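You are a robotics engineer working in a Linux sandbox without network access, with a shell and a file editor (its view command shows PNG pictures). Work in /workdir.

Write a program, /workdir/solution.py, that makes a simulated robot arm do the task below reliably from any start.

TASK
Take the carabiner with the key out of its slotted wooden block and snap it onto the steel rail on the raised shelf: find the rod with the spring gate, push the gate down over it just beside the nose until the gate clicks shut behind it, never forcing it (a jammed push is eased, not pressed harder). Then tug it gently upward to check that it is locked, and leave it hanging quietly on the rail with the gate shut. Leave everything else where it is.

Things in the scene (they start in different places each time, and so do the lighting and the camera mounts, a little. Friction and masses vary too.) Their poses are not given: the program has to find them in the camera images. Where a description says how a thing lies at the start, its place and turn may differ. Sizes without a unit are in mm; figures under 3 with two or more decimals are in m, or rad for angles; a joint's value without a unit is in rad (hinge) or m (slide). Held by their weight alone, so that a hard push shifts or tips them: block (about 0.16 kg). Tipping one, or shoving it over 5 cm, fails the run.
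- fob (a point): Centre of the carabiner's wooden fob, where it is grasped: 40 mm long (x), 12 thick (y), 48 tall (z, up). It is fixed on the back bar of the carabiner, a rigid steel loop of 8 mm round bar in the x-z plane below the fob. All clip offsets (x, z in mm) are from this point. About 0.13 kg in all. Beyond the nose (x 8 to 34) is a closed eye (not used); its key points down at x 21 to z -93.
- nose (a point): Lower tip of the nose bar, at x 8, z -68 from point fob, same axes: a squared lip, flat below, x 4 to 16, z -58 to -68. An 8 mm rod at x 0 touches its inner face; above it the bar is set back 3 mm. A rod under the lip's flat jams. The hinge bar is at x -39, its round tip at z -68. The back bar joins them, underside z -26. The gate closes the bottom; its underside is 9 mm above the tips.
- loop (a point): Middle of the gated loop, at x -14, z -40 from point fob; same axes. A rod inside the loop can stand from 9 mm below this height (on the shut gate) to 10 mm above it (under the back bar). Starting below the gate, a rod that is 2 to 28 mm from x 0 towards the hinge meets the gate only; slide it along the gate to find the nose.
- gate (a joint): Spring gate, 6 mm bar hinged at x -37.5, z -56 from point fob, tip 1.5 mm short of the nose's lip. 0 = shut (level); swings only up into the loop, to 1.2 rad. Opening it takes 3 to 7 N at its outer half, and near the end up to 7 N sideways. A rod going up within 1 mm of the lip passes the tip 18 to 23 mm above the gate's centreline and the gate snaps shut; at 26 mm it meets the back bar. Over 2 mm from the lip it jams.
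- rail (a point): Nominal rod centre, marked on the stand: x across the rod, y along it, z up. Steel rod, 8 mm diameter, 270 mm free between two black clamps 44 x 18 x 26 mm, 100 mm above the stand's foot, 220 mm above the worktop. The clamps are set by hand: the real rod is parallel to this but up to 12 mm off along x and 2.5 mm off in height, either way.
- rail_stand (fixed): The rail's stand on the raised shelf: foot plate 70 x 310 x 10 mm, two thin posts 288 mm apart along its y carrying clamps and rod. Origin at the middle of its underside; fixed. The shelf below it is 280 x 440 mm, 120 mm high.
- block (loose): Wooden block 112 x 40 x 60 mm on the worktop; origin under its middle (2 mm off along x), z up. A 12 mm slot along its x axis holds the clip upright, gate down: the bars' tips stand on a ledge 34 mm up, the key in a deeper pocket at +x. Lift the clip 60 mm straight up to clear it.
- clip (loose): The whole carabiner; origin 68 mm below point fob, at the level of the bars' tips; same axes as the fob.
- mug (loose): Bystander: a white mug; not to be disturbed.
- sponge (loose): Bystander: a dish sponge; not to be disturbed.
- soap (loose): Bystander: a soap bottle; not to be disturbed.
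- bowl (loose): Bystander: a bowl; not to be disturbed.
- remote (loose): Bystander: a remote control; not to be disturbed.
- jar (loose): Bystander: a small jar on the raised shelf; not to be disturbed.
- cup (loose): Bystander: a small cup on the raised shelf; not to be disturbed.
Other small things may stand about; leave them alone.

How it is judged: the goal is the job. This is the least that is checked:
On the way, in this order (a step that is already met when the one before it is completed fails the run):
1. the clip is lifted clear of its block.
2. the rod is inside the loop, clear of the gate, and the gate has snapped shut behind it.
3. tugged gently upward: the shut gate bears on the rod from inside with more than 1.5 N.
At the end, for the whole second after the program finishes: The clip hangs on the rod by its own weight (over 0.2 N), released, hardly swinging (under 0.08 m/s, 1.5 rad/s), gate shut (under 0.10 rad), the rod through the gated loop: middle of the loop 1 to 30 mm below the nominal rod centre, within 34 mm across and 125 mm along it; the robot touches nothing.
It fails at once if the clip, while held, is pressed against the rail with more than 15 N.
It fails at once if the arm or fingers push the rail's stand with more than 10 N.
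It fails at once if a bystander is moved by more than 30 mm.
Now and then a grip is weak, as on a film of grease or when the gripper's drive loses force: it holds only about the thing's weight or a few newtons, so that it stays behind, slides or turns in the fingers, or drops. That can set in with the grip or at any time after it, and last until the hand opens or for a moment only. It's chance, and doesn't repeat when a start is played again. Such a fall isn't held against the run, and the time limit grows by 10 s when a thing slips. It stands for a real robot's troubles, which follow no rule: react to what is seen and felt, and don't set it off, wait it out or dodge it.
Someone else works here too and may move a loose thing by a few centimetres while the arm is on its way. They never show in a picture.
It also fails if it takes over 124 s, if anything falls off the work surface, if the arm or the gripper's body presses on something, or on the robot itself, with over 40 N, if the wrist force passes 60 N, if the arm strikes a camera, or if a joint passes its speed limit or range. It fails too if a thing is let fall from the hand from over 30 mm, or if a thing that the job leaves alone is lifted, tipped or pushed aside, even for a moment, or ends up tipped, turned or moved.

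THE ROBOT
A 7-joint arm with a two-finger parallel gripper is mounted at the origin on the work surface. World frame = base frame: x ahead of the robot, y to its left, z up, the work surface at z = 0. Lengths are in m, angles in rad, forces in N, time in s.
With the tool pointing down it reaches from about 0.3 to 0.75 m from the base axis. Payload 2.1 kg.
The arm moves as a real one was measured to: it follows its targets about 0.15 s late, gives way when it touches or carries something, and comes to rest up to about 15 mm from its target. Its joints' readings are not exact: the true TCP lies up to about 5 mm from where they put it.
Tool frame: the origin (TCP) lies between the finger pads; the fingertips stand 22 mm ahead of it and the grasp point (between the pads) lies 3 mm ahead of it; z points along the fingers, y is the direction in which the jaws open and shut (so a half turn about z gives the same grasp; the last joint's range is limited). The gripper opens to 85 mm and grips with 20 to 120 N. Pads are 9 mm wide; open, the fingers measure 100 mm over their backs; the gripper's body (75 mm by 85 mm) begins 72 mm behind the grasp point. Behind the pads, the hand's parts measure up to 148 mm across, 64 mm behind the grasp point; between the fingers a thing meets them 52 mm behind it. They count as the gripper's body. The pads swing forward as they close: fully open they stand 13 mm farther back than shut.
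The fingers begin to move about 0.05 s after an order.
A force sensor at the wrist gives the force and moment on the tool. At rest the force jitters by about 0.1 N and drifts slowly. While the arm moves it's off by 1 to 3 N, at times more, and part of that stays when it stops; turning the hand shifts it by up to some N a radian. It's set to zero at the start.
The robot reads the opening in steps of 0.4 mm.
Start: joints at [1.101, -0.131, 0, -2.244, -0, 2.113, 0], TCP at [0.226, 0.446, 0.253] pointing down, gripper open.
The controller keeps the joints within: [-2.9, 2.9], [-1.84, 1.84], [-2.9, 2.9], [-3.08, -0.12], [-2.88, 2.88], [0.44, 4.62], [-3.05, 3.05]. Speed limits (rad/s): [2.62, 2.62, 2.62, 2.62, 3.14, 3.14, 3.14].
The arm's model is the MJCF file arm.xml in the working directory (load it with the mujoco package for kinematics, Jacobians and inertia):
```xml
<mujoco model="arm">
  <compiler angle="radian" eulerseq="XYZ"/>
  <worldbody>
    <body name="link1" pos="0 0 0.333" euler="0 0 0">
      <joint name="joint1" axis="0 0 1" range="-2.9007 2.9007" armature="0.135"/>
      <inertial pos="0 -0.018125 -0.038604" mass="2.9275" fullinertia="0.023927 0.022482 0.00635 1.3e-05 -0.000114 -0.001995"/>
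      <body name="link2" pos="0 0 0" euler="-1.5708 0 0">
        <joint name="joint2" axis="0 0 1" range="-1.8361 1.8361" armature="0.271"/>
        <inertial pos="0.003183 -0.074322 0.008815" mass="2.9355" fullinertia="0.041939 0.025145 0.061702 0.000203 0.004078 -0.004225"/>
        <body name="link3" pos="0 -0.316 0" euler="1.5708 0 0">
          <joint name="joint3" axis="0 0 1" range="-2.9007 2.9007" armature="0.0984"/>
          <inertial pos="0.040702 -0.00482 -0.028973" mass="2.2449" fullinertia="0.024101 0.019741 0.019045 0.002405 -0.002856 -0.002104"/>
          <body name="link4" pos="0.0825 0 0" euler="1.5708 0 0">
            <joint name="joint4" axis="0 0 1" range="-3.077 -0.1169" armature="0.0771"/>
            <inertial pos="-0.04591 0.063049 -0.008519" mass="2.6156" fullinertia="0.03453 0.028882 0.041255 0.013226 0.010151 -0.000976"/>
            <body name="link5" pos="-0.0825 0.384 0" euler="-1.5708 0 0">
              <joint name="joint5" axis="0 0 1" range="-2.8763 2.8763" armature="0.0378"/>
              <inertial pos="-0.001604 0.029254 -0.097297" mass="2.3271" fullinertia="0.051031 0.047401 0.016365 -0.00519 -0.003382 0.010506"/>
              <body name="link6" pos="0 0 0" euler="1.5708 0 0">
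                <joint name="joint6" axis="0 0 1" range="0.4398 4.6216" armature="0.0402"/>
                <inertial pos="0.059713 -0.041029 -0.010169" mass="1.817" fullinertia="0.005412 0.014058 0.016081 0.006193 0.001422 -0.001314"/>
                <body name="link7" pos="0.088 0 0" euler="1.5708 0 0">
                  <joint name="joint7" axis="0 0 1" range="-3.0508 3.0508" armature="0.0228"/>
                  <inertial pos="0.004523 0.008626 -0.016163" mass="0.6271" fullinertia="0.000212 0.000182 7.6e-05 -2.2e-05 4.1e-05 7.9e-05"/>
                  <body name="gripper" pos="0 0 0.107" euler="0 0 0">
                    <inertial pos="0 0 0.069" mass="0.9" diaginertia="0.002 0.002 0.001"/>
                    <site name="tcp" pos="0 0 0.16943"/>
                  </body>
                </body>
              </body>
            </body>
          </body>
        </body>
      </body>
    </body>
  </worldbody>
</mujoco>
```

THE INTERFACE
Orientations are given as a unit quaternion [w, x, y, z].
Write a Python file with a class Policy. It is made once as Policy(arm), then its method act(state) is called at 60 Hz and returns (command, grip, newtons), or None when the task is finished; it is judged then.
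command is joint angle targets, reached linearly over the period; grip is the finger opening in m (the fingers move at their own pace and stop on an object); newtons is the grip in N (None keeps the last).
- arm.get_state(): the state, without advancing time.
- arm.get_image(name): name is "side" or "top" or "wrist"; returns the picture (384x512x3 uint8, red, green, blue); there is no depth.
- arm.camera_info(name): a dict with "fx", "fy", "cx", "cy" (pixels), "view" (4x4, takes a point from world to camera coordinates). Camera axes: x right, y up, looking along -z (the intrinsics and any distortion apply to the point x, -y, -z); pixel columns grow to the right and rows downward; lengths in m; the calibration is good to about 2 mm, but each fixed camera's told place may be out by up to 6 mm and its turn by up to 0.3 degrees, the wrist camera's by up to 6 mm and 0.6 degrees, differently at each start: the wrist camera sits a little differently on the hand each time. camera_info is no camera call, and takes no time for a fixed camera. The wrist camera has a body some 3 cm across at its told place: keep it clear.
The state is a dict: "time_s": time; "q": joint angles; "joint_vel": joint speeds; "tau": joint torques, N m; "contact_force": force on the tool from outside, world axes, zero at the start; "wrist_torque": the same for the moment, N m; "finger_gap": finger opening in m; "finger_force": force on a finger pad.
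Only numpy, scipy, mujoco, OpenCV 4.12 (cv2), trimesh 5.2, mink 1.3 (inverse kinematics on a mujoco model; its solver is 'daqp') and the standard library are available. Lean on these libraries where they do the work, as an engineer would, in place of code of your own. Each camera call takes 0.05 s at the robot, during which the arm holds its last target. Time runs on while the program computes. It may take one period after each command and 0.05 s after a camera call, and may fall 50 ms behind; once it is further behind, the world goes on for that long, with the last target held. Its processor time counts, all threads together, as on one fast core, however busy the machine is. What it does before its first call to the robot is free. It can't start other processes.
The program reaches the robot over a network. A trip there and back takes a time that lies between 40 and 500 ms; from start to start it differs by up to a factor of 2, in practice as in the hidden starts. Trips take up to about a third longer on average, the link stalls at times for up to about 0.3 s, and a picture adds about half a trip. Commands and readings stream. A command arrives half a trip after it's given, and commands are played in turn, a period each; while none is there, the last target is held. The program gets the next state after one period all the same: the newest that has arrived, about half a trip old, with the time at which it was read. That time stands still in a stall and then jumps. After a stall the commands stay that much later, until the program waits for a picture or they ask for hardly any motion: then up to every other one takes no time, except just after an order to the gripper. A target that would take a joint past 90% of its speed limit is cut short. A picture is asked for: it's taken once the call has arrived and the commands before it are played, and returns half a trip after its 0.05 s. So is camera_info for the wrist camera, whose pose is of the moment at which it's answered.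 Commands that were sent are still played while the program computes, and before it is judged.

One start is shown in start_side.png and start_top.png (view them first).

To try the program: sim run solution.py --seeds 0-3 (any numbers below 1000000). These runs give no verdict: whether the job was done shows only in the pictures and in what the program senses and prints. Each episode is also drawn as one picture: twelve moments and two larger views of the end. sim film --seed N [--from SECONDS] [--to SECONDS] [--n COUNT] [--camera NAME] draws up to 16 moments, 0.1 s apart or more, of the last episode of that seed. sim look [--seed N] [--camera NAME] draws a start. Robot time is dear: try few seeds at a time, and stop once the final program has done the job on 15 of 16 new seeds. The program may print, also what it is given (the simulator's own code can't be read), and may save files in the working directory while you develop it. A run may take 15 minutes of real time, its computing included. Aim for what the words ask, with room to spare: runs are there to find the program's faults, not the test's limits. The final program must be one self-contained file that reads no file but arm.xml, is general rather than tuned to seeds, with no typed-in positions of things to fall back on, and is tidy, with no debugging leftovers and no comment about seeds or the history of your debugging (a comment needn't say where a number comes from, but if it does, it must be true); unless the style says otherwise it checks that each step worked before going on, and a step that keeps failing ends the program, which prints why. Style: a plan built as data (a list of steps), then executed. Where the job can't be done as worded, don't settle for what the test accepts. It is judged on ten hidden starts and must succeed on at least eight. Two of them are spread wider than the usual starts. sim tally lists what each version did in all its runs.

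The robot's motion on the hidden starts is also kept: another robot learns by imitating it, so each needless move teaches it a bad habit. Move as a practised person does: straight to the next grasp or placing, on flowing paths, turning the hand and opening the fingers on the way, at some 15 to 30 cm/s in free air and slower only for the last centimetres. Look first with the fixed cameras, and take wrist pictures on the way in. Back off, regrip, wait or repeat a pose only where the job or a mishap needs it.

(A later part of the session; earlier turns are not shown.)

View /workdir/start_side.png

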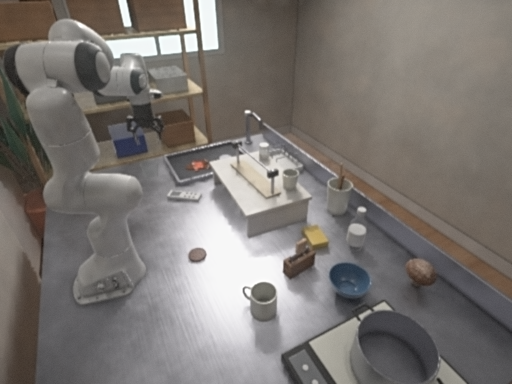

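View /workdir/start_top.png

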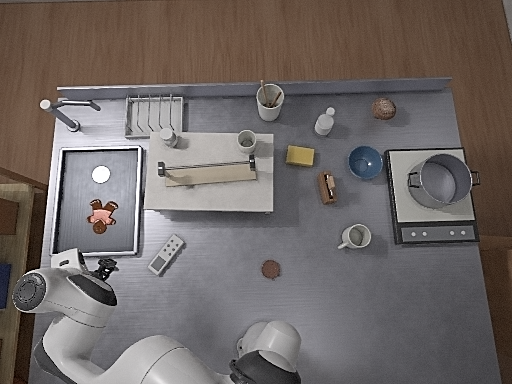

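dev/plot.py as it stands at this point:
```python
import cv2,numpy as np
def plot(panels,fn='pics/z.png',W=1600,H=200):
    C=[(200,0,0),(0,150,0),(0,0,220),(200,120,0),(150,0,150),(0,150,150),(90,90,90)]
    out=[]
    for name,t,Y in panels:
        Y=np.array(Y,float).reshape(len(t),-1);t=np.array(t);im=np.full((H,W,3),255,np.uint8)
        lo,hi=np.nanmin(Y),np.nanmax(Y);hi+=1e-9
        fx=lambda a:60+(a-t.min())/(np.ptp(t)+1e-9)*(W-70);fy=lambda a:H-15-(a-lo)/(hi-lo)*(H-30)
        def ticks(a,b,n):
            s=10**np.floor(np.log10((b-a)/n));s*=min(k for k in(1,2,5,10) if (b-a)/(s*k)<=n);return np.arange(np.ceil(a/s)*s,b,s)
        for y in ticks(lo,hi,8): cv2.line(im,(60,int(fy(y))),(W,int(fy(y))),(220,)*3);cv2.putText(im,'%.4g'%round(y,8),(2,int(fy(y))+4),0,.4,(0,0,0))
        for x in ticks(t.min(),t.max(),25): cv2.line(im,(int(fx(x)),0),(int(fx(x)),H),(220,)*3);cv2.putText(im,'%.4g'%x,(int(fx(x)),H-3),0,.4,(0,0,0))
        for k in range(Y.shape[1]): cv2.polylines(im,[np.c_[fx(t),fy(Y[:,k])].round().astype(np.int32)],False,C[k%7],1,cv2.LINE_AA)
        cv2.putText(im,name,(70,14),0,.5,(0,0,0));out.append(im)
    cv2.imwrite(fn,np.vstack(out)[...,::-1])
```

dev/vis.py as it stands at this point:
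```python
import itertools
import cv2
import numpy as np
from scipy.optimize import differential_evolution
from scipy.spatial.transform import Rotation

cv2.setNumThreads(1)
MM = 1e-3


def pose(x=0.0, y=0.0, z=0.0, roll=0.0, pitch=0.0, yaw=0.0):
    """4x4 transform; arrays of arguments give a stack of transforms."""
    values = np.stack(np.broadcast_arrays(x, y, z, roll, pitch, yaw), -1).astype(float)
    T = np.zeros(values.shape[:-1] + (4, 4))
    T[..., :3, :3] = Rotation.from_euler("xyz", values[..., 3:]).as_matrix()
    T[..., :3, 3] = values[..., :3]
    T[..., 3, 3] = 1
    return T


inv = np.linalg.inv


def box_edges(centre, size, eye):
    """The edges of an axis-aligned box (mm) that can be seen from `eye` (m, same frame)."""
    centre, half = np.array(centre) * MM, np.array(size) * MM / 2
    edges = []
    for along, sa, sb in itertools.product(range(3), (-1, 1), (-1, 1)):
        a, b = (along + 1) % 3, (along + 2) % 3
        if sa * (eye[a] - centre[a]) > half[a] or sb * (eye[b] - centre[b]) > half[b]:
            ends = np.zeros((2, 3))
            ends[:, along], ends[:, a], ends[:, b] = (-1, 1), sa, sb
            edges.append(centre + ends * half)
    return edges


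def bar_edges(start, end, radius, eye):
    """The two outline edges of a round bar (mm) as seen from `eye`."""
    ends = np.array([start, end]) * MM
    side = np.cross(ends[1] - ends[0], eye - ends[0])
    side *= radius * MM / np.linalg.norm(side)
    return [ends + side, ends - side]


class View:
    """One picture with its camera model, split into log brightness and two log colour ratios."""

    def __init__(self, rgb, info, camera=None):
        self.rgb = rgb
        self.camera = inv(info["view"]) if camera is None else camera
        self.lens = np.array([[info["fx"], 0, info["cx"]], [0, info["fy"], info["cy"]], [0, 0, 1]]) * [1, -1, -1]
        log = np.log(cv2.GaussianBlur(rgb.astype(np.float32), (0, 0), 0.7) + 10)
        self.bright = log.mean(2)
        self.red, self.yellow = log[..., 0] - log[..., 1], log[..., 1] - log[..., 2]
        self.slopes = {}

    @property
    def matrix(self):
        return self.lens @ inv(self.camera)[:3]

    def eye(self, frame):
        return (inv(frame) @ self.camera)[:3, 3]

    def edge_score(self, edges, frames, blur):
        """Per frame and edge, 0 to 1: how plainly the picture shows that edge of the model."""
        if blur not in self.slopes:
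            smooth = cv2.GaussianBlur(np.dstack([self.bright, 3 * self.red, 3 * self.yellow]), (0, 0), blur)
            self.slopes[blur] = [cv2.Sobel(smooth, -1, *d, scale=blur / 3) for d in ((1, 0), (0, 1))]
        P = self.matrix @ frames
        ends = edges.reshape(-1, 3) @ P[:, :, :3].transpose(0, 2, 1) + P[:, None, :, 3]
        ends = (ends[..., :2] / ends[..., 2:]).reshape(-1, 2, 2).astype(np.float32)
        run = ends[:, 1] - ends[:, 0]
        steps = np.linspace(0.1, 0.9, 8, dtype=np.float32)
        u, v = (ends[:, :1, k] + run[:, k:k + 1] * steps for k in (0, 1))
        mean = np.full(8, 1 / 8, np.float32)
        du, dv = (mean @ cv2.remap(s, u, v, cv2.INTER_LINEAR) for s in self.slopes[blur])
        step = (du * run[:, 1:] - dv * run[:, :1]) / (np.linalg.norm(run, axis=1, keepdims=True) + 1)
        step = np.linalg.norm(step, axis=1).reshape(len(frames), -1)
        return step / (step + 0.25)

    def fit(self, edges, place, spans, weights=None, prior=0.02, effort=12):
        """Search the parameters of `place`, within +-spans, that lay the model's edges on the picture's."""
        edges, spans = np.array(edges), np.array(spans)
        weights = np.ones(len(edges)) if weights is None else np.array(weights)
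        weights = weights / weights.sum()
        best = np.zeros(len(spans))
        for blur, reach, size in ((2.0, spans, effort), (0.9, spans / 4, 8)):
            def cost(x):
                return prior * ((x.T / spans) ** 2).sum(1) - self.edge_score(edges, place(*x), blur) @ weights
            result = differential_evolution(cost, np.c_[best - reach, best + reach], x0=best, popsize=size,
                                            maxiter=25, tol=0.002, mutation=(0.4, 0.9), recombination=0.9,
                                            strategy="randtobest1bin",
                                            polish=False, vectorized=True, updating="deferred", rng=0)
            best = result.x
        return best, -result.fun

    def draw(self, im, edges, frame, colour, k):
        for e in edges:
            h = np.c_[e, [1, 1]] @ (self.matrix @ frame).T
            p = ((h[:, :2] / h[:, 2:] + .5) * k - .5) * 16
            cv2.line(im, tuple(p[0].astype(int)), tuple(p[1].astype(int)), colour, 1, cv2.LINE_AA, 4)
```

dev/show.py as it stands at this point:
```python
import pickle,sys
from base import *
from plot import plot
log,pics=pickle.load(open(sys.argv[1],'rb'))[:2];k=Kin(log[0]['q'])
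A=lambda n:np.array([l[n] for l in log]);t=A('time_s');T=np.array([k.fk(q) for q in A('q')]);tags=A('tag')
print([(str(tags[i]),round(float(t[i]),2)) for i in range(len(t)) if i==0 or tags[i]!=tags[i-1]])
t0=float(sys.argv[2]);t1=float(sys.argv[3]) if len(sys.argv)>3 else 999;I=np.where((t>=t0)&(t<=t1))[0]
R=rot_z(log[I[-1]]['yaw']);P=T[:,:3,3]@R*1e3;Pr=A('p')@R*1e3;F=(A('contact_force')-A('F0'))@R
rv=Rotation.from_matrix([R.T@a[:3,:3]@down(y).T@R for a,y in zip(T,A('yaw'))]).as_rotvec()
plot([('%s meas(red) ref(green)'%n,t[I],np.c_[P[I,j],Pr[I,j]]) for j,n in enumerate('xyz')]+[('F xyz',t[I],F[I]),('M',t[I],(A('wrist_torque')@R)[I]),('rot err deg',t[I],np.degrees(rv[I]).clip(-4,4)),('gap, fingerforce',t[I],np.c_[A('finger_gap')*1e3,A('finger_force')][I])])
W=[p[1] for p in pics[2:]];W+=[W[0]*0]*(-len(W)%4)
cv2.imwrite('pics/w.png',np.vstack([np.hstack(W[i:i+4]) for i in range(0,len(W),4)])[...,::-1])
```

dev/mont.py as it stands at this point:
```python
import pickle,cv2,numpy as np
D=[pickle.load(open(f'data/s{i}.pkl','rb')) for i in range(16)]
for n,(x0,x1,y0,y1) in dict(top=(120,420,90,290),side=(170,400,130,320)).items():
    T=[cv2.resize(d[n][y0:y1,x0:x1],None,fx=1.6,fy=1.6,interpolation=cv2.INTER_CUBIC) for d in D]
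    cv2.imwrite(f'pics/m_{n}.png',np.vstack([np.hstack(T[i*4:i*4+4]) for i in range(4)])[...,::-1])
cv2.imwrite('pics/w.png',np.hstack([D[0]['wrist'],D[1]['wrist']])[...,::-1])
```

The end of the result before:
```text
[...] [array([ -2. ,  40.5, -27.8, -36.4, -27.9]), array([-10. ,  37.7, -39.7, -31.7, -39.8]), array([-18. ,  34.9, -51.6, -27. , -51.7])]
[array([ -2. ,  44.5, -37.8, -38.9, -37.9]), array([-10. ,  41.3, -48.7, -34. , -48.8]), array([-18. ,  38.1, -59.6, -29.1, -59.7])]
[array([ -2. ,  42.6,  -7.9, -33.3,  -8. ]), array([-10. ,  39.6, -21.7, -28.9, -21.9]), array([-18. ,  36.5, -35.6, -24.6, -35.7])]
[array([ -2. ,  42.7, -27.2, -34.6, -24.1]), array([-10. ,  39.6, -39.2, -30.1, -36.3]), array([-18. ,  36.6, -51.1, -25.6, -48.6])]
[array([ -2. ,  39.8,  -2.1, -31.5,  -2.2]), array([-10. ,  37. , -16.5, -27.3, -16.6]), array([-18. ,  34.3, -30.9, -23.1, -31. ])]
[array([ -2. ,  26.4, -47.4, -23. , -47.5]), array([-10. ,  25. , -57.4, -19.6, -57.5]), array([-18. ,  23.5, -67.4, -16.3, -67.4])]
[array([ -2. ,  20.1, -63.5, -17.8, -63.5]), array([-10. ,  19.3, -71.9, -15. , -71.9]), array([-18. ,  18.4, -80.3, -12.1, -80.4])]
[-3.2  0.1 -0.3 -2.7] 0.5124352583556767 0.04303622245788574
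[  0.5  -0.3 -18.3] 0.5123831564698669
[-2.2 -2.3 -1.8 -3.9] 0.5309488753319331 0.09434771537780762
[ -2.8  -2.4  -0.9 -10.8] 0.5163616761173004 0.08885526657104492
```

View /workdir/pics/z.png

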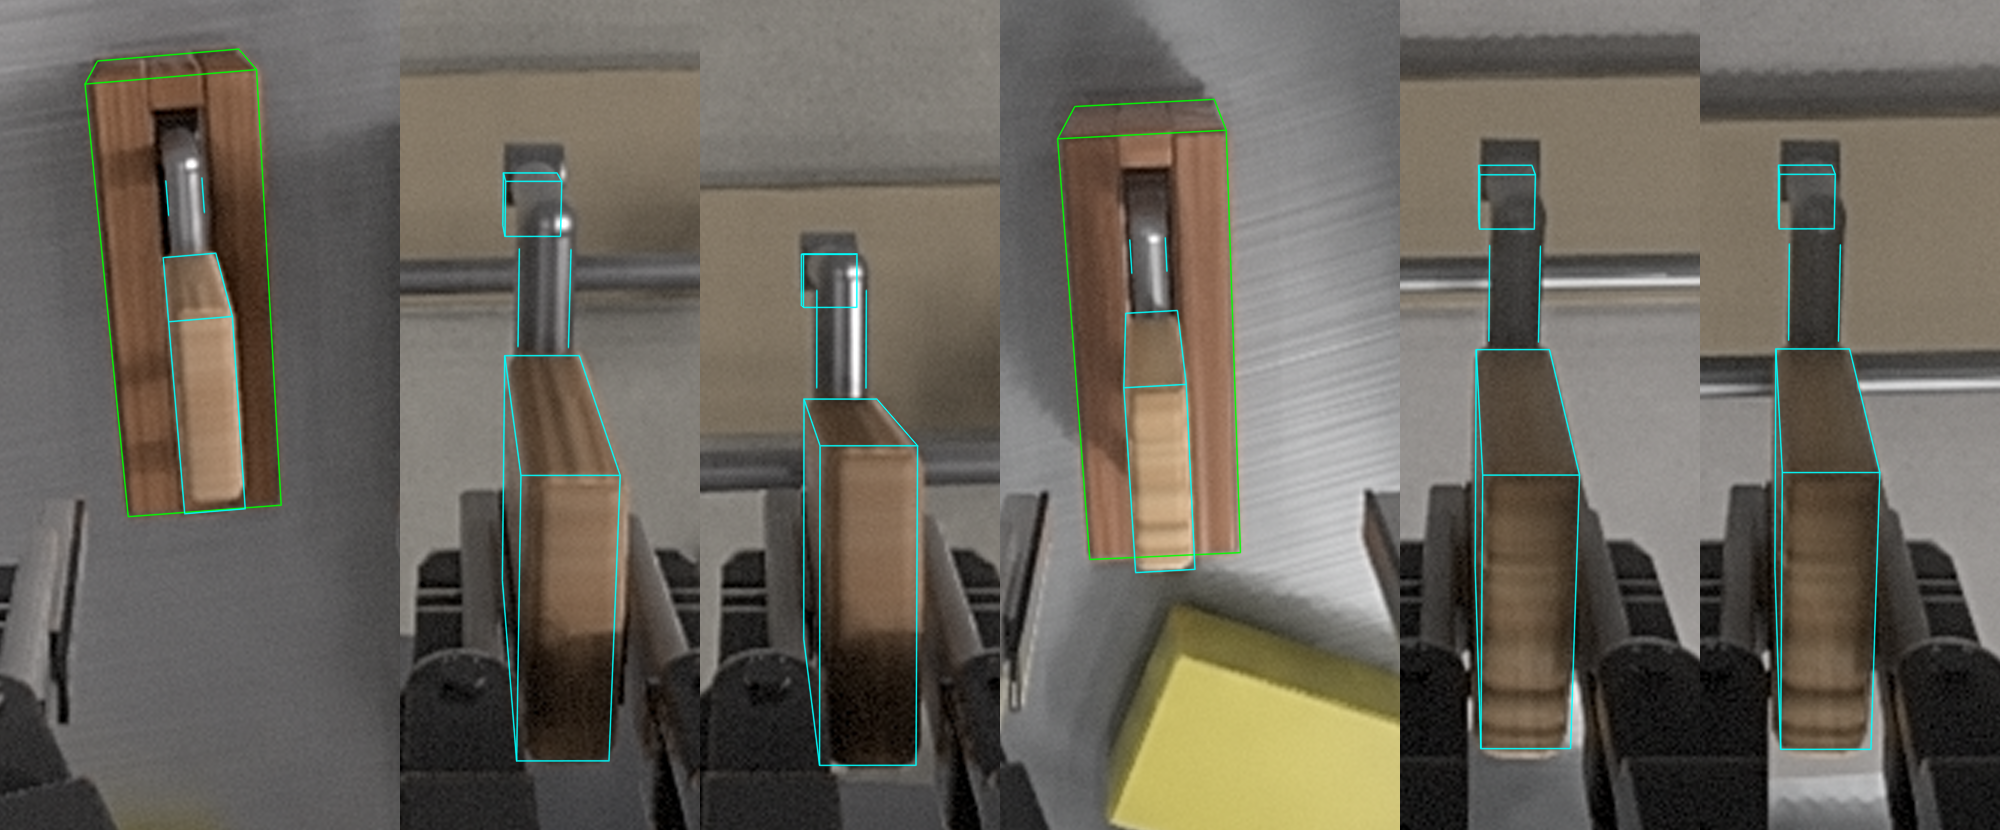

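```bash
cd /workdir; cat > solution.py <<'E'
"""Take the carabiner out of its block, snap it onto the rail, tug it and leave it hanging.

The job is the list PLAN. Each step is a generator that moves the hand's reference pose once per
control period and raises Mishap if it did not work; REMEDIES lists the steps that follow each mishap.

Frames: `clip` has its origin at the fob's centre (x towards the nose, z up), `block` under the block's
middle, `rail` at the middle of the rod (x across it, z up). Lengths of parts are in mm, all else is SI.
"""
import itertools
from collections import Counter, deque

import cv2
import mink
import mujoco
import numpy as np
from numpy.linalg import inv, norm
from scipy.ndimage import convolve1d
from scipy.optimize import differential_evolution
from scipy.spatial.transform import Rotation

cv2.setNumThreads(1)

PLAN = ["survey", "reach_block", "sight_block", "grasp", "carry", "sight_rail", "touch_gate", "find_nose",
        "push", "tug", "seat", "release", "check_hanging"]


def plan_from(step):
    return PLAN[PLAN.index(step):]


# Mishap: (how often it may happen before the program gives up, the steps that follow it).
REMEDIES = {
    "block not seen": (2, ["clear_view"] + PLAN),
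    "block moved": (3, plan_from("reach_block")),
    "grasp failed": (3, ["back_off"] + plan_from("reach_block")),
    "clip lost": (0, []),
    "rail not seen": (0, []),
    "off course": (3, ["withdraw"] + plan_from("sight_rail")),
    "not hanging": (0, []),
}

DT = 1 / 60
MM = 1e-3

# The parts, in mm.
BLOCK = (112, 40, 60)
FOB = (40, 12, 48)
FOB_IN_BLOCK = (2, 0, 102)
FOOT_PLATE, PLATE_HEIGHT = (70, 310), 130
CLAMP, CLAMP_Y = (44, 18, 26), 144
ROD_HEIGHT, BAR_RADIUS = 220, 4

# Heights of the rod's centre in the clip's frame; beside the nose's lip its x is 0.
ROD_CLEAR = -105 * MM
ROD_UNDER_GATE = -63 * MM
ROD_ON_GATE = -49 * MM
ROD_PAST_GATE = -38 * MM
ROD_AT_BACK = -30 * MM
ROD_AIM_X = -9 * MM

OPEN, GRIP_FORCE = 0.05, 80.0
LOOK_HEIGHT = 0.08       # of the hand above the fob, for the picture before a grasp
TRAVEL_HEIGHT = 0.37     # of the fob, at which the key clears the clamps
FAST, NEAR, SLOW = 0.28, 0.12, 0.02
GIVE = 1.1 * MM          # how far the arm yields vertically, per newton


class Mishap(Exception):
    """A step did not work: Mishap(key of REMEDIES, what was seen or felt)."""


# ---------------------------------------------------------------- geometry

def pose(x=0.0, y=0.0, z=0.0, roll=0.0, pitch=0.0, yaw=0.0):
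    """A 4x4 transform; arrays of arguments give a stack of transforms."""
    values = np.stack(np.broadcast_arrays(x, y, z, roll, pitch, yaw), -1).astype(float)
    T = np.zeros(values.shape[:-1] + (4, 4))
    T[..., :3, :3] = Rotation.from_euler("xyz", values[..., 3:]).as_matrix()
    T[..., :3, 3] = values[..., :3]
    T[..., 3, 3] = 1
    return T


def at_height(T, z):
    return pose(z=z - T[2, 3]) @ T


def heading(T):
    return np.arctan2(T[1, 0], T[0, 0])


def distance(A, B):
    return norm(A[:3, 3] - B[:3, 3])


GRASP = pose(z=3 * MM, roll=np.pi)   # the hand in the clip's frame


def box_edges(centre, size, eye):
    """The edges of an axis-aligned box (mm) that can be seen from `eye` (m, in the same frame)."""
    centre, half = np.array(centre) * MM, np.array(size) * MM / 2
    edges = []
    for along, side_a, side_b in itertools.product(range(3), (-1, 1), (-1, 1)):
        a, b = (along + 1) % 3, (along + 2) % 3
        if side_a * (eye[a] - centre[a]) > half[a] or side_b * (eye[b] - centre[b]) > half[b]:
            ends = np.zeros((2, 3))
            ends[:, along], ends[:, a], ends[:, b] = (-1, 1), side_a, side_b
            edges.append(centre + ends * half)
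    return edges


def bar_edges(start, end, eye):
    """The two outline edges of a round 8 mm bar (ends in mm) as seen from `eye`."""
    ends = np.array([start, end]) * MM
    side = np.cross(ends[1] - ends[0], eye - ends[0])
    side *= BAR_RADIUS * MM / norm(side)
    return [ends + side, ends - side]


def clip_edges(eye):
    """The clip from above its hinge end: the fob, the back bar and the hinge's square knuckle."""
    knuckle = np.array([[(-48, -5, -61), (-48, 5, -61)]]) * MM
    return box_edges((0, 0, 0), FOB, eye) + bar_edges((-38, 0, -22), (-28, 0, -22), eye) + list(knuckle)


def finger_edges():
    """Outlines of both fingers in the hand's frame, at the opening OPEN."""
    one = np.array([[(-2, 25, 17), (-2, 32, 17)], [(-2, 25, 17), (-2, 26, -20)],
                    [(-12, 33.5, -25), (-12, 34.2, -41)], [(-12, 21.8, -60), (-12, 16.8, -74)],
                    [(-12, 31, -43), (-12, 36, -43)], [(-12, 36, -43), (-12, 39.5, -48)]]) * MM
    return np.concatenate([one, one * (1, -1, 1)])


# ---------------------------------------------------------------- vision

class View:
    """One picture with its camera model, split into log brightness and two log colour ratios."""

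    def __init__(self, rgb, info, camera):
        self.camera = camera
        self.lens = np.array([[info["fx"], 0, info["cx"]], [0, info["fy"], info["cy"]], [0, 0, 1]]) * (1, -1, -1)
        log = np.log(cv2.GaussianBlur(rgb.astype(np.float32), (0, 0), 0.7) + 8)
        self.bright = log.mean(2)
        self.red, self.yellow = log[..., 0] - log[..., 1], log[..., 1] - log[..., 2]
        worktop = (slice(100, 300, 4), slice(100, 400, 4))
        self.red -= np.median(self.red[worktop])
        self.yellow -= np.median(self.yellow[worktop])
        self.slopes = {}

    @property
    def matrix(self):
        return self.lens @ inv(self.camera)[:3]

    @property
    def brown(self):
        """0 to 1: how much each pixel looks like the block's wood, rather than grey, red or yellow."""
        warm = np.clip(np.minimum(self.red, 2 * self.yellow) / 0.15, 0, 1)
        return warm * np.clip((3 * self.red + 0.1 - self.yellow) / 0.1, 0, 1)

    def eye(self, frame):
        return (inv(frame) @ self.camera)[:3, 3]

    def project(self, points, frame):
        h = np.c_[points, np.ones(len(points))] @ (self.matrix @ frame).T
        return h[:, :2] / h[:, 2:]

    def level(self, layer, z, grid):
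        """A layer of the picture laid onto the level plane at height z."""
        plane = np.array([[grid.cell, 0, grid.corner[0]], [0, grid.cell, grid.corner[1]], [0, 0, z], [0, 0, 1]])
        return cv2.warpPerspective(layer, self.matrix @ plane, grid.size, borderMode=cv2.BORDER_REPLICATE,
                                   flags=cv2.INTER_LINEAR | cv2.WARP_INVERSE_MAP)

    def outline_match(self, boxes, frame):
        """Correlation of the picture's redness with the outline of some boxes, allowing a small shift."""
        corners = np.array(list(itertools.product((-0.5, 0.5), repeat=3)))
        hulls = [self.project((centre + corners * size) * MM, frame).round().astype(np.int32) for centre, size in boxes]
        low, high = np.min(hulls, (0, 1)) - 6, np.max(hulls, (0, 1)) + 6
        shape = np.zeros((high - low)[::-1], np.float32)
        for hull, redness in zip(hulls, (1.0, 0.6)):
            cv2.fillConvexPoly(shape, cv2.convexHull(hull - low), redness)
        patch = cv2.getRectSubPix(self.red, tuple(high - low + 14), tuple((low + high - 1) / 2))
        return cv2.matchTemplate(patch, shape, cv2.TM_CCOEFF_NORMED).max()

    def edge_score(self, edges, frames, blur):
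        """For each frame, 0 to 1: how plainly the picture shows a model's edges when it is put there."""
        if blur not in self.slopes:
            smooth = cv2.GaussianBlur(np.dstack([self.bright, 3 * self.red, 3 * self.yellow]), (0, 0), blur)
            self.slopes[blur] = [cv2.Sobel(smooth, -1, *axis, scale=blur / 3) for axis in ((1, 0), (0, 1))]
        P = self.matrix @ frames
        ends = edges.reshape(-1, 3) @ P[:, :, :3].transpose(0, 2, 1) + P[:, None, :, 3]
        ends = (ends[..., :2] / ends[..., 2:]).reshape(-1, 2, 2).astype(np.float32)
        run = ends[:, 1] - ends[:, 0]
        along, mean = np.linspace(0.1, 0.9, 8, dtype=np.float32), np.full(8, 1 / 8, np.float32)
        u, v = (ends[:, :1, k] + run[:, k:k + 1] * along for k in (0, 1))
        du, dv = (mean @ cv2.remap(slope, u, v, cv2.INTER_LINEAR) for slope in self.slopes[blur])
        contrast = norm(du * run[:, 1:] - dv * run[:, :1], axis=1) / (norm(run, axis=1) + 1)
        return (contrast / (contrast + 0.25)).reshape(len(frames), -1).mean(1)

    def fit(self, edges, guess, effort=12, **spans):
        """The pose, within +-spans of `guess`, that lays a model's edges on the picture's; and its score."""
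        edges, limits = np.array(edges), np.array(list(spans.values()))

        def place(values):
            return guess @ pose(**dict(zip(spans, values)))

        best = np.zeros(len(spans))
        for blur, reach, popsize in ((2.0, limits, effort), (0.9, limits / 4, 8)):
            def cost(values):
                return 0.02 * ((values.T / limits) ** 2).sum(1) - self.edge_score(edges, place(values), blur)

            best = differential_evolution(
                cost, np.c_[best - reach, best + reach], "randtobest1bin", maxiter=25, popsize=popsize, tol=0.002,
                mutation=(0.4, 0.9), recombination=0.9, rng=0, polish=False, updating="deferred", x0=best,
                vectorized=True).x
        return place(best), self.edge_score(edges, place(best)[None], 0.9)[0]


class Grid:
    """A level raster in which rectangles of known size are looked for at a range of turns."""

    def __init__(self, centre, half, cell, yaws):
        self.corner, self.cell, self.yaws = np.subtract(centre, half), cell, yaws
        self.size = tuple((2 * np.broadcast_to(half, 2) / cell).astype(int))
        self.points = self.corner + cell * np.stack(np.indices(self.size[::-1])[::-1], -1)

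    @classmethod
    def workspace(cls, cell, turn_step):
        return cls((0.47, 0), (0.37, 0.7), cell, np.radians(np.arange(-90, 90, turn_step)))

    @classmethod
    def around(cls, frame, half, cell, turn):
        return cls(frame[:2, 3], half, cell, heading(frame) + np.linspace(-turn, turn, 9))

    def contrast(self, layer, size, border, offsets=(0,)):
        """For each turn and place: the layer's mean inside the rectangles (mm) less its mean around them."""
        half, cell = np.array(size[:2]) / 2, self.cell / MM
        scores = []
        for yaw in self.yaws:
            turn = pose(yaw=yaw)[:2, :2]
            nx, ny = np.ceil(abs(turn) @ (half + border + (0, max(offsets))) / cell).astype(int)
            local = np.stack(np.meshgrid(np.arange(-nx, nx + 1), np.arange(-ny, ny + 1)), -1) * cell @ turn
            outside = np.min([(abs(local - (0, y)) - half).max(-1) for y in offsets], 0)
            inner = np.clip(0.5 - outside / cell, 0, 1)
            ring = np.clip(0.5 - (outside - border) / cell, 0, 1) - inner
            scores.append(cv2.filter2D(layer, -1, (inner / inner.sum() - ring / ring.sum()).astype(np.float32)))
        radius = norm(self.points, axis=-1)
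        return np.array(scores) * ((radius > 0.27) & (radius < 0.8))

    def peaks(self, scores, z):
        """(pose, score) of the separate best places, best first."""
        while True:
            k, row, column = np.unravel_index(scores.argmax(), scores.shape)
            yield pose(*self.points[row, column], z, yaw=self.yaws[k]), scores.max()
            scores = scores * (norm(self.points - self.points[row, column], axis=-1) > 0.06)


def find_block(top, side):
    """The block from the fixed cameras: the brown oblong whose outline fits in both of them."""
    grid = Grid.workspace(5 * MM, 7.5)
    scores = grid.contrast(top.level(top.brown, 45 * MM, grid), (114, 46), 16)
    boxes = [((0, 0, BLOCK[2] / 2), BLOCK), (FOB_IN_BLOCK, FOB)]
    rated = [(place, score * top.outline_match(boxes[:1], place) * max(side.outline_match(boxes, place), 0))
             for place, score in itertools.islice(grid.peaks(scores, 0), 5)]
    return max(rated, key=lambda candidate: candidate[1])


def find_rail(top):
    """The rail from the top camera: a tan foot plate with a dark clamp above either end."""
    grid = Grid.workspace(6 * MM, 4)
    tan = np.clip(top.level(top.red + top.yellow, PLATE_HEIGHT * MM, grid) / 0.35, 0, 1)
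    bright = top.level(top.bright, (ROD_HEIGHT + 5) * MM, grid)
    dark = np.clip(cv2.morphologyEx(bright, cv2.MORPH_BLACKHAT, np.ones((7, 7))) / 0.8, 0, 1)
    scores = grid.contrast(tan, FOOT_PLATE, 20).clip(0) * grid.contrast(dark, (50, 24), 12, (-CLAMP_Y, CLAMP_Y))
    return next(grid.peaks(scores, ROD_HEIGHT * MM))


def refine_block(view, guess):
    grid = Grid.around(guess, 0.14, 2 * MM, 0.4)
    block, _ = next(grid.peaks(grid.contrast(view.level(view.brown, BLOCK[2] * MM, grid), BLOCK, 8), 0))
    edges = box_edges((0, 0, BLOCK[2] / 2), BLOCK, view.eye(block))
    return view.fit(edges, block, x=8 * MM, y=6 * MM, z=12 * MM, yaw=0.1)


def refine_rail(view, guess):
    grid = Grid.around(guess, 0.2, 3 * MM, 0.1)
    bright = view.level(view.bright, (ROD_HEIGHT + 5) * MM, grid)
    dark = np.clip((np.median(bright) - bright - 0.3) / 0.5, 0, 1)
    scores = grid.contrast(dark, (46, 24), 10, (-CLAMP_Y, CLAMP_Y))
    rail, _ = next(grid.peaks(scores * (norm(grid.points - guess[:2, 3], axis=-1) < 0.04), ROD_HEIGHT * MM))
    eye = view.eye(rail)
    edges = [edge for y in (-CLAMP_Y, CLAMP_Y) for edge in box_edges((0, y, 0), CLAMP, eye)]
    edges += [edge for y in (-130, -80, 30, 80) for edge in bar_edges((0, y, 0), (0, y + 50, 0), eye)]
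    return view.fit(edges, rail, x=8 * MM, y=8 * MM, z=12 * MM, yaw=0.04)


# ---------------------------------------------------------------- the arm

class Servo:
    """Turns a reference pose of the hand into joint targets.

    The arm is a spring (on the joints and at the flange) with dry friction in its joints. The torque
    that the reference motion needs is fed forward as a stretch of that spring.
    """
    JOINT_SPRING, FLANGE_SPRING = np.diag([40, 30, 50, 25, 35, 25, 10.0]), np.repeat([750, 15.0], 3)
    JOINT_DAMPER, FLANGE_DAMPER = np.diag([4, 6, 5, 5, 3, 2, 1.0]), np.repeat([37, 2.0], 3)
    FRICTION = np.array([0.8, 1.1, 0.75, 0.9, 0.75, 0.82, 0.48])
    SAG, CLIP_WEIGHT = 1.8, 1.3

    def __init__(self):
        self.model = mujoco.MjModel.from_xml_path("arm.xml")
        self.measured, self.planned = mink.Configuration(self.model), mink.Configuration(self.model)
        self.hand_task = mink.FrameTask("tcp", "site", 1.0, 0.5, lm_damping=1e-3)
        self.elbow_task = mink.PostureTask(self.model, [0, 0, 0.02, 0, 0, 0, 0])
        self.elbow_task.set_target(np.zeros(7))
        self.limits = [mink.ConfigurationLimit(self.model, min_distance_from_limits=0.06),
                       mink.VelocityLimit(self.model, {f"joint{k + 1}": 0.9 for k in range(7)})]
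        self.speed, self.sliding, self.stretch = np.zeros((3, 7))

    def hand(self, q):
        self.measured.update(q)
        return self.measured.get_transform_frame_to_world("tcp", "site").as_matrix()

    def targets(self, reference, loaded):
        before = self.planned.q
        self.hand_task.set_target(mink.SE3.from_matrix(reference))
        for _ in range(2):
            rate = mink.solve_ik(self.planned, [self.hand_task, self.elbow_task], DT, "daqp", 1e-6, limits=self.limits)
            self.planned.integrate_inplace(rate, DT)
        step = self.planned.q - before
        acceleration, self.speed = np.clip((step / DT - self.speed) / DT, -4, 4), step / DT
        self.sliding = np.clip(self.sliding + step / 0.001, -1, 1)

        J, inertial, data = np.zeros((6, 7)), np.zeros(7), self.planned.data
        mujoco.mj_forward(self.model, data)
        mujoco.mj_jacBody(self.model, data, J[:3], J[3:], self.model.body("gripper").id)
        mujoco.mj_mulM(self.model, data, inertial, acceleration)
        torque = (inertial + (self.JOINT_DAMPER + J.T * self.FLANGE_DAMPER @ J) @ self.speed
                  + self.FRICTION * self.sliding + J[2] * (self.SAG + loaded * self.CLIP_WEIGHT))
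        stiffness = self.JOINT_SPRING + J.T * self.FLANGE_SPRING @ J
        self.stretch += 0.5 * (np.linalg.solve(stiffness, torque) - self.stretch)
        return self.planned.q + self.stretch


def smooth_path(start, waypoints, blend):
    """One pose per period through (pose, speed) waypoints, with corners and ends eased over `blend` s."""
    base = Rotation.from_matrix(start[:3, :3])
    knots, times = [np.r_[start[:3, 3], 0, 0, 0]], [0.0]
    for target, speed in waypoints:
        knots.append(np.r_[target[:3, 3], (Rotation.from_matrix(target[:3, :3]) * base.inv()).as_rotvec()])
        change = knots[-1] - knots[-2]
        times.append(times[-1] + max(norm(change[:3]) / speed, norm(change[3:]) / 0.9, DT))
    window = np.hanning(2 * round(blend / DT / 2) + 1)
    clock = np.arange(DT - blend / 2, times[-1] + blend / 2, DT)
    track = np.transpose([np.interp(clock, times, column) for column in np.transpose(knots)])
    track = convolve1d(track, window / window.sum(), axis=0, mode="nearest")
    path = pose(*track[:, :3].T)
    path[:, :3, :3] = (Rotation.from_rotvec(track[:, 3:]) * base).as_matrix()
    return path


# ---------------------------------------------------------------- the job

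class Policy:
    def __init__(self, arm):
        self.arm, self.servo = arm, Servo()
        self.job = self.run()
        self.state = self.hand = self.reference = None
        self.velocity = np.zeros(3)
        self.wrenches, self.tare = deque(maxlen=12), np.zeros(6)
        self.opening, self.holding = 0.085, False
        self.wrist_info = self.mount = None
        self.centred = False
        self.block = self.rail = self.clip = None
        self.held = inv(GRASP)   # the clip in the hand's frame

    def act(self, state):
        self.sense(state)
        if self.reference is None:
            self.reference = self.hand
            self.servo.planned.update(state["q"])
        before = self.reference[:3, 3]
        if next(self.job, "finished") == "finished":
            return None
        self.velocity = (self.reference[:3, 3] - before) / DT
        return self.servo.targets(self.reference, self.holding), self.opening, GRIP_FORCE

    def run(self):
        steps, mishaps = deque(PLAN), Counter()
        while steps:
            step = steps.popleft()
            try:
                yield from getattr(self, step)() or ()
            except Mishap as mishap:
                kind, detail = mishap.args
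                print(f"{self.state['time_s']:.1f} s, {step}: {kind} ({detail})")
                yield from self.brake()
                mishaps[kind] += 1
                allowed, remedy = REMEDIES[kind]
                if mishaps[kind] > allowed:
                    print(f"Giving up: {kind}, {mishaps[kind]} time(s).")
                    return
                steps = deque(remedy)
        print("Done: the clip is locked and hangs on the rail.")

    # ------------------------------------------------------------ sensing

    def sense(self, state):
        self.state, self.hand = state, self.servo.hand(state["q"])
        self.wrenches.append(np.r_[state["contact_force"], state["wrist_torque"]])

    def look(self, name):
        rgb = self.arm.get_image(name)
        self.sense(self.arm.get_state())
        if name == "wrist":
            return View(rgb, self.wrist_info, self.hand @ self.mount)
        info = self.arm.camera_info(name)
        return View(rgb, info, inv(info["view"]))

    def zero_force(self):
        self.tare = np.mean(self.wrenches, 0)

    @property
    def wrench(self):
        return np.mean(list(self.wrenches)[-4:], 0) - self.tare

    @property
    def press(self):
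        """The upward force on the hand."""
        return self.wrench[2]

    @property
    def side_press(self):
        """The rod's force along the rail's x, from the wrist moment, which is steadier than the force."""
        sensor = self.servo.measured.data.body("link7").xpos
        lever = (self.rail[:3, 3] - sensor) @ self.rail[:3, :3]
        return (self.wrench[3:] @ self.rail[:3, 1] + lever[0] * self.press) / lever[2]

    def rod_in_clip(self, hand):
        """(x, z) of the rod's centre in the held clip's frame."""
        return (inv(hand @ self.held) @ self.rail)[[0, 2], 3]

    @property
    def rod(self):
        return self.rod_in_clip(self.hand)

    def hand_at_rod(self, x, z):
        """The hand's pose that holds the clip level, with the rod at (x, z) in the clip's frame."""
        return self.rail @ pose(-x, 0, -z) @ inv(self.held)

    def check_grip(self):
        if self.holding and self.state["finger_gap"] < 5 * MM:
            self.holding = False
            raise Mishap("clip lost", "the fingers have shut")

    # ------------------------------------------------------------ moving

    def move(self, waypoints, blend=0.5, until=lambda: False):
        for self.reference in smooth_path(self.reference, waypoints, blend):
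            yield
            self.check_grip()
            if until():
                return

    def pause(self, seconds, until=lambda: False):
        for _ in range(round(seconds / DT)):
            if until():
                return
            yield

    def brake(self):
        while norm(self.velocity) > 0.002:
            self.reference = pose(*self.velocity * 0.8 * DT) @ self.reference
            yield

    def steer(self, x, z, speed):
        """One period of moving the reference towards having the rod at (x, z) in the clip's frame."""
        dx, dz = np.clip((self.rod_in_clip(self.reference) - (x, z)) / 0.08, -speed, speed)
        velocity = self.velocity + 0.3 * (self.rail[:3, :3] @ (dx, 0, dz) - self.velocity)
        self.reference = pose(*velocity * DT) @ self.reference
        yield
        self.check_grip()

    def within(self, seconds, kind, detail):
        """Loop for at most so long, then raise a mishap."""
        yield from range(round(seconds / DT))
        raise Mishap(kind, detail)

    # ------------------------------------------------------------ steps

    def survey(self):
        if self.mount is None:
            self.wrist_info = self.arm.camera_info("wrist")
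            self.mount = inv(self.wrist_info["view"] @ self.hand)
        top, side = self.look("top"), self.look("side")
        if self.rail is None:
            self.rail, score = find_rail(top)
            if score < 0.04:
                raise Mishap("rail not seen", f"score {score:.2f} from above")
        self.block, score = find_block(top, side)
        if score < 0.08:
            raise Mishap("block not seen", f"score {score:.2f} from the fixed cameras")
        self.clip = self.block @ pose(*np.multiply(FOB_IN_BLOCK, MM))

    def reach_block(self):
        self.opening = OPEN
        goal = pose(z=LOOK_HEIGHT) @ self.clip @ GRASP
        if distance(self.reference, goal) < 0.12:
            yield from self.move([(goal, NEAR)], 0.4)
            return
        over_goal = at_height(goal, 0.29)
        on_the_way = at_height(over_goal, 0.31)
        on_the_way[:2, 3] = 0.75 * self.reference[:2, 3] + 0.25 * goal[:2, 3]
        on_the_way[:3, :3] = pose(roll=np.pi, yaw=0.75 * heading(self.reference) + 0.25 * heading(goal))[:3, :3]
        yield from self.move([(on_the_way, FAST), (over_goal, FAST), (goal, FAST)], 0.8)

    def sight_block(self):
        view = self.look("wrist")
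        if not self.centred:
            fingers, _ = view.fit(finger_edges(), self.hand, x=6 * MM, y=8 * MM, z=6 * MM)
            self.mount = pose(y=-(inv(self.hand) @ fingers)[1, 3]) @ self.mount
            view.camera, self.centred = self.hand @ self.mount, True
        self.block, score = refine_block(view, self.block)
        if score < 0.3:
            raise Mishap("block not seen", f"score {score:.2f} from the wrist")
        expected, guess = self.clip, self.block @ pose(*np.multiply(FOB_IN_BLOCK, MM))
        self.clip, score = view.fit(clip_edges(view.eye(guess))[:-1], guess, x=7 * MM, y=6 * MM, roll=0.1)
        self.clip[:3, :3] = self.block[:3, :3]
        if distance(expected, self.clip) > 0.045:
            raise Mishap("block moved", f"by {distance(expected, self.clip) / MM:.0f} mm")

    def grasp(self):
        goal = self.clip @ GRASP
        self.zero_force()
        yield from self.move([(pose(z=0.055) @ goal, 0.15), (pose(z=0.02) @ goal, 0.15), (goal, 0.07)], 0.35,
                             until=lambda: self.press > 8)
        if self.press > 8:
            raise Mishap("grasp failed", "the fingers met something on the way down")
        self.opening = 0.0
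        yield from self.pause(2, until=lambda: self.state["finger_force"] > 15 or self.state["finger_gap"] < 5 * MM)
        if not 7 * MM < self.state["finger_gap"] < 16 * MM:
            raise Mishap("grasp failed", f"the fingers stopped at {self.state['finger_gap'] / MM:.0f} mm")
        self.held, self.holding = inv(GRASP), True

    def carry(self):
        start, goal = self.reference, self.hand_at_rod(ROD_AIM_X, ROD_CLEAR)
        lifted = pose(z=0.1) @ start
        yield from self.move([(pose(z=0.02) @ start, NEAR), (lifted, 0.2), (at_height(start, TRAVEL_HEIGHT), FAST),
                              (at_height(goal, TRAVEL_HEIGHT), FAST), (goal, 0.2)], 0.7)

    def sight_rail(self):
        view = self.look("wrist")
        self.rail, score = refine_rail(view, self.rail)
        if score < 0.3:
            raise Mishap("rail not seen", f"score {score:.2f} from the wrist")
        guess = self.hand @ self.held
        clip, score = view.fit(clip_edges(view.eye(guess)), guess, 30, x=10 * MM, y=3 * MM, z=15 * MM, pitch=0.4)
        self.held = inv(self.hand) @ clip

    def touch_gate(self):
        """Lower the clip until the gate rests on the rod."""
        near = ROD_UNDER_GATE - 12 * MM
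        self.wrenches = deque([self.wrenches[-1]], maxlen=12)
        path = [(self.hand_at_rod(ROD_AIM_X, z), speed)
                for z, speed in ((ROD_CLEAR + 3 * MM, NEAR), (near, 0.08), (ROD_UNDER_GATE, SLOW))]
        yield from self.move(path, 0.3, until=lambda: self.zero_force() if len(self.wrenches) == 11
                             else self.rod_in_clip(self.reference)[1] > near)
        for _ in self.within(4, "off course", "the hand does not get down to the rod"):
            z = self.rod[1]
            if self.press > (1.8 if z > near else 4):
                break
            if z > ROD_UNDER_GATE + 12 * MM:
                raise Mishap("off course", "the gate did not meet the rod")
            yield from self.steer(ROD_AIM_X, max(near, z) + 8 * MM, SLOW)
        if z < near:
            raise Mishap("off course", "the clip met something above the rod")
        self.rail = self.rail @ pose(z=ROD_UNDER_GATE - z)

    def find_nose(self):
        """Slide the gate along the rod, pressing lightly, until the nose's lip stops it."""
        for _ in self.within(4, "off course", "the gate does not slide along the rod"):
            x = self.rod[0]
            if self.side_press > 1.0 + 0.2 * self.press:
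                break
            if x > 8 * MM:
                raise Mishap("off course", "the nose did not meet the rod")
            yield from self.steer(x + 7 * MM, ROD_UNDER_GATE + 3 * GIVE, SLOW)
        self.rail = self.rail @ pose(x=-x)

    def push(self):
        """Push the gate down over the rod, leaning on the nose, until it snaps shut."""
        for _ in self.within(6, "off course", "the push makes no headway"):
            z, press = self.rod[1], self.press
            if z > ROD_PAST_GATE + 5 * MM or (z > ROD_PAST_GATE and press < 2):
                return
            if press > 9:
                raise Mishap("off course", f"the push jammed at {press:.0f} N")
            # The spring is never stretched by more than is safe, however late the readings are.
            lead = min(max(press, 2) * GIVE + 6 * MM, 10 * MM)
            yield from self.steer(5 * MM, min(z + lead, ROD_AT_BACK - 3 * MM + press * GIVE), 0.03)

    def tug(self):
        """Pull up until the shut gate bears on the rod."""
        firm = 0
        for _ in self.within(5, "off course", "the tug makes no headway"):
            z = self.rod[1]
            firm = firm + 1 if self.press < -2.8 else 0
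            if firm > 8:
                self.rail = self.rail @ pose(z=ROD_ON_GATE - z)
                return
            if z < ROD_ON_GATE - 10 * MM:
                raise Mishap("off course", "the tug met no resistance")
            yield from self.steer(-2 * MM, min(z, ROD_ON_GATE) - 4 * GIVE, 0.035)

    def seat(self):
        """Lower the clip until the rod carries it, near the nose, where it balances."""
        for _ in self.within(4, "off course", "the back bar did not come to rest on the rod"):
            z = self.rod[1]
            if z > ROD_AT_BACK - 5 * MM and self.press > 0.9:
                break
            yield from self.steer(1 * MM, max(z, ROD_AT_BACK) + 2 * GIVE, 0.04)
        yield from self.brake()

    def release(self):
        self.clip = self.hand @ self.held
        self.opening, self.holding = OPEN, False
        yield from self.pause(0.25)
        yield from self.move([(pose(z=LOOK_HEIGHT) @ self.reference, 0.18)])

    def check_hanging(self):
        view = self.look("wrist")
        guess = self.rail @ pose(z=-ROD_AT_BACK)
        self.clip, score = view.fit(clip_edges(view.eye(guess)), guess, 30, x=15 * MM, y=10 * MM, z=4 * MM, roll=0.25,
                                    pitch=0.3)
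        if score < 0.3:
            raise Mishap("not hanging", f"score {score:.2f}")

    # ------------------------------------------------------------ steps after a mishap

    def back_off(self):
        self.opening, self.holding = OPEN, False
        yield from self.pause(0.25)
        yield from self.move([(at_height(self.reference, self.clip[2, 3] + LOOK_HEIGHT), NEAR)])

    def clear_view(self):
        yield from self.move([(at_height(self.reference, TRAVEL_HEIGHT), FAST)])

    def withdraw(self):
        yield from self.move([(at_height(self.reference, self.hand_at_rod(0, ROD_CLEAR)[2, 3]), 0.03)],
                             until=lambda: self.press < -3)
E
cat > dev/wrap_tail.py <<'E'

# ---- development wrapper
import pickle, os
_LOG=[];_PICS=[];_FITS=[]
_fit=View.fit
def _f(self,edges,guess,*a,**k):
    r=_fit(self,edges,guess,*a,**k);d=inv(guess)@r[0]
    _FITS.append((len(_PICS)-1,np.array(edges),self.matrix@r[0],r[1]))
    if VERBOSE: print('   fit',_P.tag,len(edges),(d[:3,3]*1e3).round(1),np.degrees(Rotation.from_matrix(d[:3,:3]).as_rotvec()).round(1),'%.2f'%r[1])
    return r
View.fit=_f
VERBOSE=True
_Base=Policy
class Policy(_Base):
    def __init__(s,arm):
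        global _P
        _Base.__init__(s,arm);_P=s;s.tag='';s.id=None;s.steps=[]
        gi=arm.get_image
        class A:
            get_state=staticmethod(arm.get_state);camera_info=staticmethod(arm.camera_info)
            def get_image(_,n): s.rgb=gi(n);return s.rgb
        s.arm=A()
        for n in set(PLAN+[x for v in REMEDIES.values() for x in v[1]]):
            def w(n=n,f=getattr(s,n)):
                s.tag=n;s.steps.append('%s %.1f'%(n,s.state['time_s']));return f()
            setattr(s,n,w)
    def look(s,n):
        v=_Base.look(s,n)
        if s.id is None: s.id=int(s.rgb.sum())%100000;print('ID',s.id)
        _PICS.append((n,s.rgb,dict(s.wrist_info if n=='wrist' else s.arm.camera_info(n),view=inv(v.camera)),s.state,s.tag,len(_LOG),dict(hand=s.hand,held=s.held,rail=s.rail,block=s.block,clip=s.clip)));return v
    def save(s): pickle.dump((_LOG,_PICS,_FITS),open('/workdir/data/run_%d.pkl'%s.id,'wb'))
    def act(s,st):
        r=_Base.act(s,st)
        if r is not None and 'inject' in globals(): r=inject(s,r)
        if r is None:
            s.save()
            C=[l for l in _LOG if l['hold']];F=[(l['tag'],l['wr']) for l in C]
            print(', '.join(s.steps))
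            print('peak',{t:round(max(float(norm(w[:3])) for u,w in F if u==t),1) for t in dict.fromkeys(u for u,_ in F) if t!='carry'})
            W=[l for l in C[8:] if l['finger_force']<60]
            if W: print('WEAK %.1f(%s)-%.1f(%s) median %.1f'%(W[0]['time_s'],W[0]['tag'],W[-1]['time_s'],W[-1]['tag'],np.median([l['finger_force'] for l in W])))
            return None
        _LOG.append(dict(st,ref=s.reference,hand=s.hand,tag=s.tag,wr=s.wrench,hold=s.holding,rail=s.rail,rod=s.rod,aim=s.rod_in_clip(s.reference),side=s.side_press,cmd=r[0]))
        return r
E
cat > dev/go.sh <<'E'
#!/bin/bash
# usage: go.sh seeds [inject file]
cd /workdir; cat solution.py dev/wrap_tail.py $2 > dev/wrapped.py
sim run dev/wrapped.py --seeds $1 > log.txt
python - <<'P'
import re,os
t=open('log.txt').read()
for b in re.split(r'(?=^seed \d+: )',t,flags=re.M):
    m=re.match(r'seed (\d+):.*?ID (\d+)',b,re.S)
    if m and os.path.exists(f'data/run_{m[2]}.pkl'):
        k=0
        while os.path.exists(f'data/r{m[1]}_{k}.pkl'):k+=1
        os.rename(f'data/run_{m[2]}.pkl',f'data/r{m[1]}_{k}.pkl');t=t.replace('ID '+m[2],f'log r{m[1]}_{k}')
print(t.replace('(forces smoothed over 0.04 s; joint_speed as a share of its limit)',''));open('all_logs.txt','a').write(t)
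P
E
chmod +x dev/go.sh
cat > dev/show.py <<'E'
import pickle,sys,cv2,numpy as np
from scipy.spatial.transform import Rotation
from plot import plot
def overlay(pics,fits,i,k=1):
    im=cv2.resize(pics[i][1],None,fx=k,fy=k,interpolation=cv2.INTER_CUBIC)
    for j,E,P,s in fits:
        if j==i:
            for e in E:
                h=np.c_[e,[1,1]]@P.T;p=((h[:,:2]/h[:,2:]+.5)*k-.5)*16
                cv2.line(im,tuple(p[0].astype(int)),tuple(p[1].astype(int)),(0,255,255),1,cv2.LINE_AA,4)
    cv2.putText(im,pics[i][4]+' %.1f'%pics[i][3]['time_s'],(5,15),0,.5,(255,255,0));return im
def sheet(W,fn,n=4):
    W=W+[W[0]*0]*(-len(W)%n);cv2.imwrite(fn,np.vstack([np.hstack(W[i:i+n]) for i in range(0,len(W),n)])[...,::-1])
if __name__=='__main__':
  if sys.argv[1]=='pics':
    W=[]
    for f in sys.argv[2:]:
        log,pics,fits=pickle.load(open(f'data/{f}.pkl','rb'));W+=[overlay(pics,fits,i) for i in range(2,len(pics))]
    sheet(W,'pics/w.png',3 if len(W)<13 else 4)
  else:
    log,pics,fits=pickle.load(open(f'data/{sys.argv[1]}.pkl','rb'))
    t0=float(sys.argv[2]);t1=float(sys.argv[3]) if len(sys.argv)>3 else 999;log=[l for l in log if t0<=l['time_s']<=t1]
    A=lambda n:np.array([l[n] for l in log]);t=A('time_s');R=log[-1]['rail'][:3,:3];P=A('hand')[:,:3,3]@R*1e3;Q=A('ref')[:,:3,3]@R*1e3
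    plot([('%s meas(red) ref(green)'%n,t,np.c_[P[:,j],Q[:,j]]) for j,n in enumerate('xyz')]+[('rod x, aim',t,np.c_[A('rod')[:,0],A('aim')[:,0]].clip(-.03,.03)*1e3),('rod z, aim',t,np.c_[A('rod')[:,1],A('aim')[:,1]].clip(-.11,0)*1e3),('F xyz, side',t,np.c_[A('wr')[:,:3]@R,A('side')]),('gap, fingerforce',t,np.c_[A('finger_gap')*1e3,A('finger_force')])])
    sheet([overlay(pics,fits,i) for i in range(2,len(pics))],'pics/w.png',3)
E
cat > dev/a.py <<'E'
import pickle,sys,time;sys.path.insert(0,'.')
from solution import *
np.set_printoptions(precision=3,suppress=True)
for i in range(16):
    d=pickle.load(open(f'data/s{i}.pkl','rb'));t=time.process_time();V=lambda n:View(d[n],d[n+'_i'],inv(d[n+'_i']['view']));top,side=V('top'),V('side')
    b,s=find_block(top,side);r,s2=find_rail(top);t=time.process_time()-t
    grid = Grid.workspace(5 * MM, 7.5);scores = grid.contrast(top.level(top.brown, 45 * MM, grid), (114, 46), 16)
    boxes = [((0, 0, BLOCK[2] / 2), BLOCK), (FOB_IN_BLOCK, FOB)]
    print(i,b[:2,3],'%.2f %.2f'%(heading(b),s),r[:2,3],'%.2f %.2f t %.2f'%(heading(r),s2,t),*[np.array([score,top.outline_match(boxes[:1], place),side.outline_match(boxes, place)]).round(2) for place, score in itertools.islice(grid.peaks(scores, 0), 4)])
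E
python dev/a.py
```

```text
0 [ 0.47  -0.115] -0.13 0.52 [0.568 0.188] 0.03 0.13 t 0.42 [0.68 0.87 0.88] [0.55 0.48 0.48] [0.45 0.69 0.58] [0.41 0.56 0.48]
1 [ 0.52  -0.205] -0.26 0.51 [0.562 0.11 ] 0.03 0.15 t 0.40 [0.66 0.89 0.87] [0.54 0.49 0.55] [0.47 0.69 0.68] [0.37 0.54 0.53]
2 [ 0.445 -0.205] -0.39 0.48 [0.472 0.086] -0.31 0.15 t 0.40 [0.61 0.89 0.88] [0.6  0.76 0.56] [0.42 0.57 0.5 ] [0.29 0.59 0.46]
3 [ 0.56  -0.225] -0.26 0.39 [0.496 0.146] -0.17 0.12 t 0.39 [0.55 0.78 0.38] [0.54 0.87 0.85] [0.41 0.61 0.47] [0.3  0.72 0.38]
4 [ 0.5 -0.2] 0.13 0.46 [0.592 0.152] -0.24 0.15 t 0.41 [0.59 0.86 0.9 ] [0.56 0.8  0.52] [0.4  0.56 0.47] [0.31 0.71 0.49]
5 [ 0.485 -0.275] -0.39 0.40 [0.544 0.11 ] -0.24 0.14 t 0.37 [0.58 0.85 0.8 ] [0.53 0.44 0.54] [0.46 0.69 0.66] [0.41 0.56 0.52]
6 [ 0.355 -0.28 ] 0.00 0.48 [0.514 0.176] -0.10 0.15 t 0.30 [0.61 0.87 0.91] [0.56 0.52 0.2 ] [0.46 0.71 0.44] [0.4  0.58 0.49]
7 [ 0.44 -0.17] 0.52 0.48 [0.46  0.182] 0.10 0.14 t 0.27 [0.61 0.9  0.89] [0.6  0.8  0.27] [0.41 0.55 0.48] [0.28 0.47 0.21]
8 [ 0.46 -0.26] 0.13 0.44 [0.586 0.176] -0.03 0.12 t 0.29 [0.58 0.87 0.88] [0.57 0.44 0.53] [0.46 0.69 0.61] [0.4  0.59 0.52]
9 [0.455 0.56 ] -0.39 0.30 [0.586 0.218] 0.24 0.12 t 0.34 [0.61 0.77 0.64] [0.58 0.78 0.62] [0.45 0.83 0.68] [0.42 0.61 0.52]
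10 [ 0.48 -0.21] 0.39 0.44 [0.586 0.11 ] 0.10 0.13 t 0.38 [0.55 0.9  0.87] [0.55 0.78 0.57] [0.41 0.59 0.49] [0.31 0.74 0.57]
11 [ 0.385 -0.295] 0.00 0.38 [0.478 0.134] -0.24 0.12 t 0.29 [0.6  0.77 0.55] [0.52 0.85 0.86] [0.37 0.54 0.47] [0.23 0.44 0.47]
12 [ 0.535 -0.15 ] -0.26 0.50 [0.52  0.134] -0.24 0.13 t 0.31 [0.66 0.9  0.85] [0.56 0.78 0.65] [0.41 0.61 0.55] [0.32 0.65 0.48]
13 [ 0.455 -0.17 ] 0.00 0.49 [0.52  0.194] -0.31 0.11 t 0.30 [0.67 0.89 0.82] [0.61 0.79 0.6 ] [0.39 0.55 0.52] [0.26 0.55 0.6 ]
14 [ 0.51  -0.145] -0.13 0.43 [0.568 0.164] 0.17 0.19 t 0.28 [0.61 0.86 0.82] [0.52 0.78 0.62] [0.4  0.54 0.49] [0.34 0.42 0.47]
15 [ 0.495 -0.305] 0.39 0.37 [0.568 0.146] -0.17 0.12 t 0.29 [0.57 0.83 0.77] [0.54 0.79 0.69] [0.38 0.58 0.5 ] [0.34 0.5  0.5 ]
```

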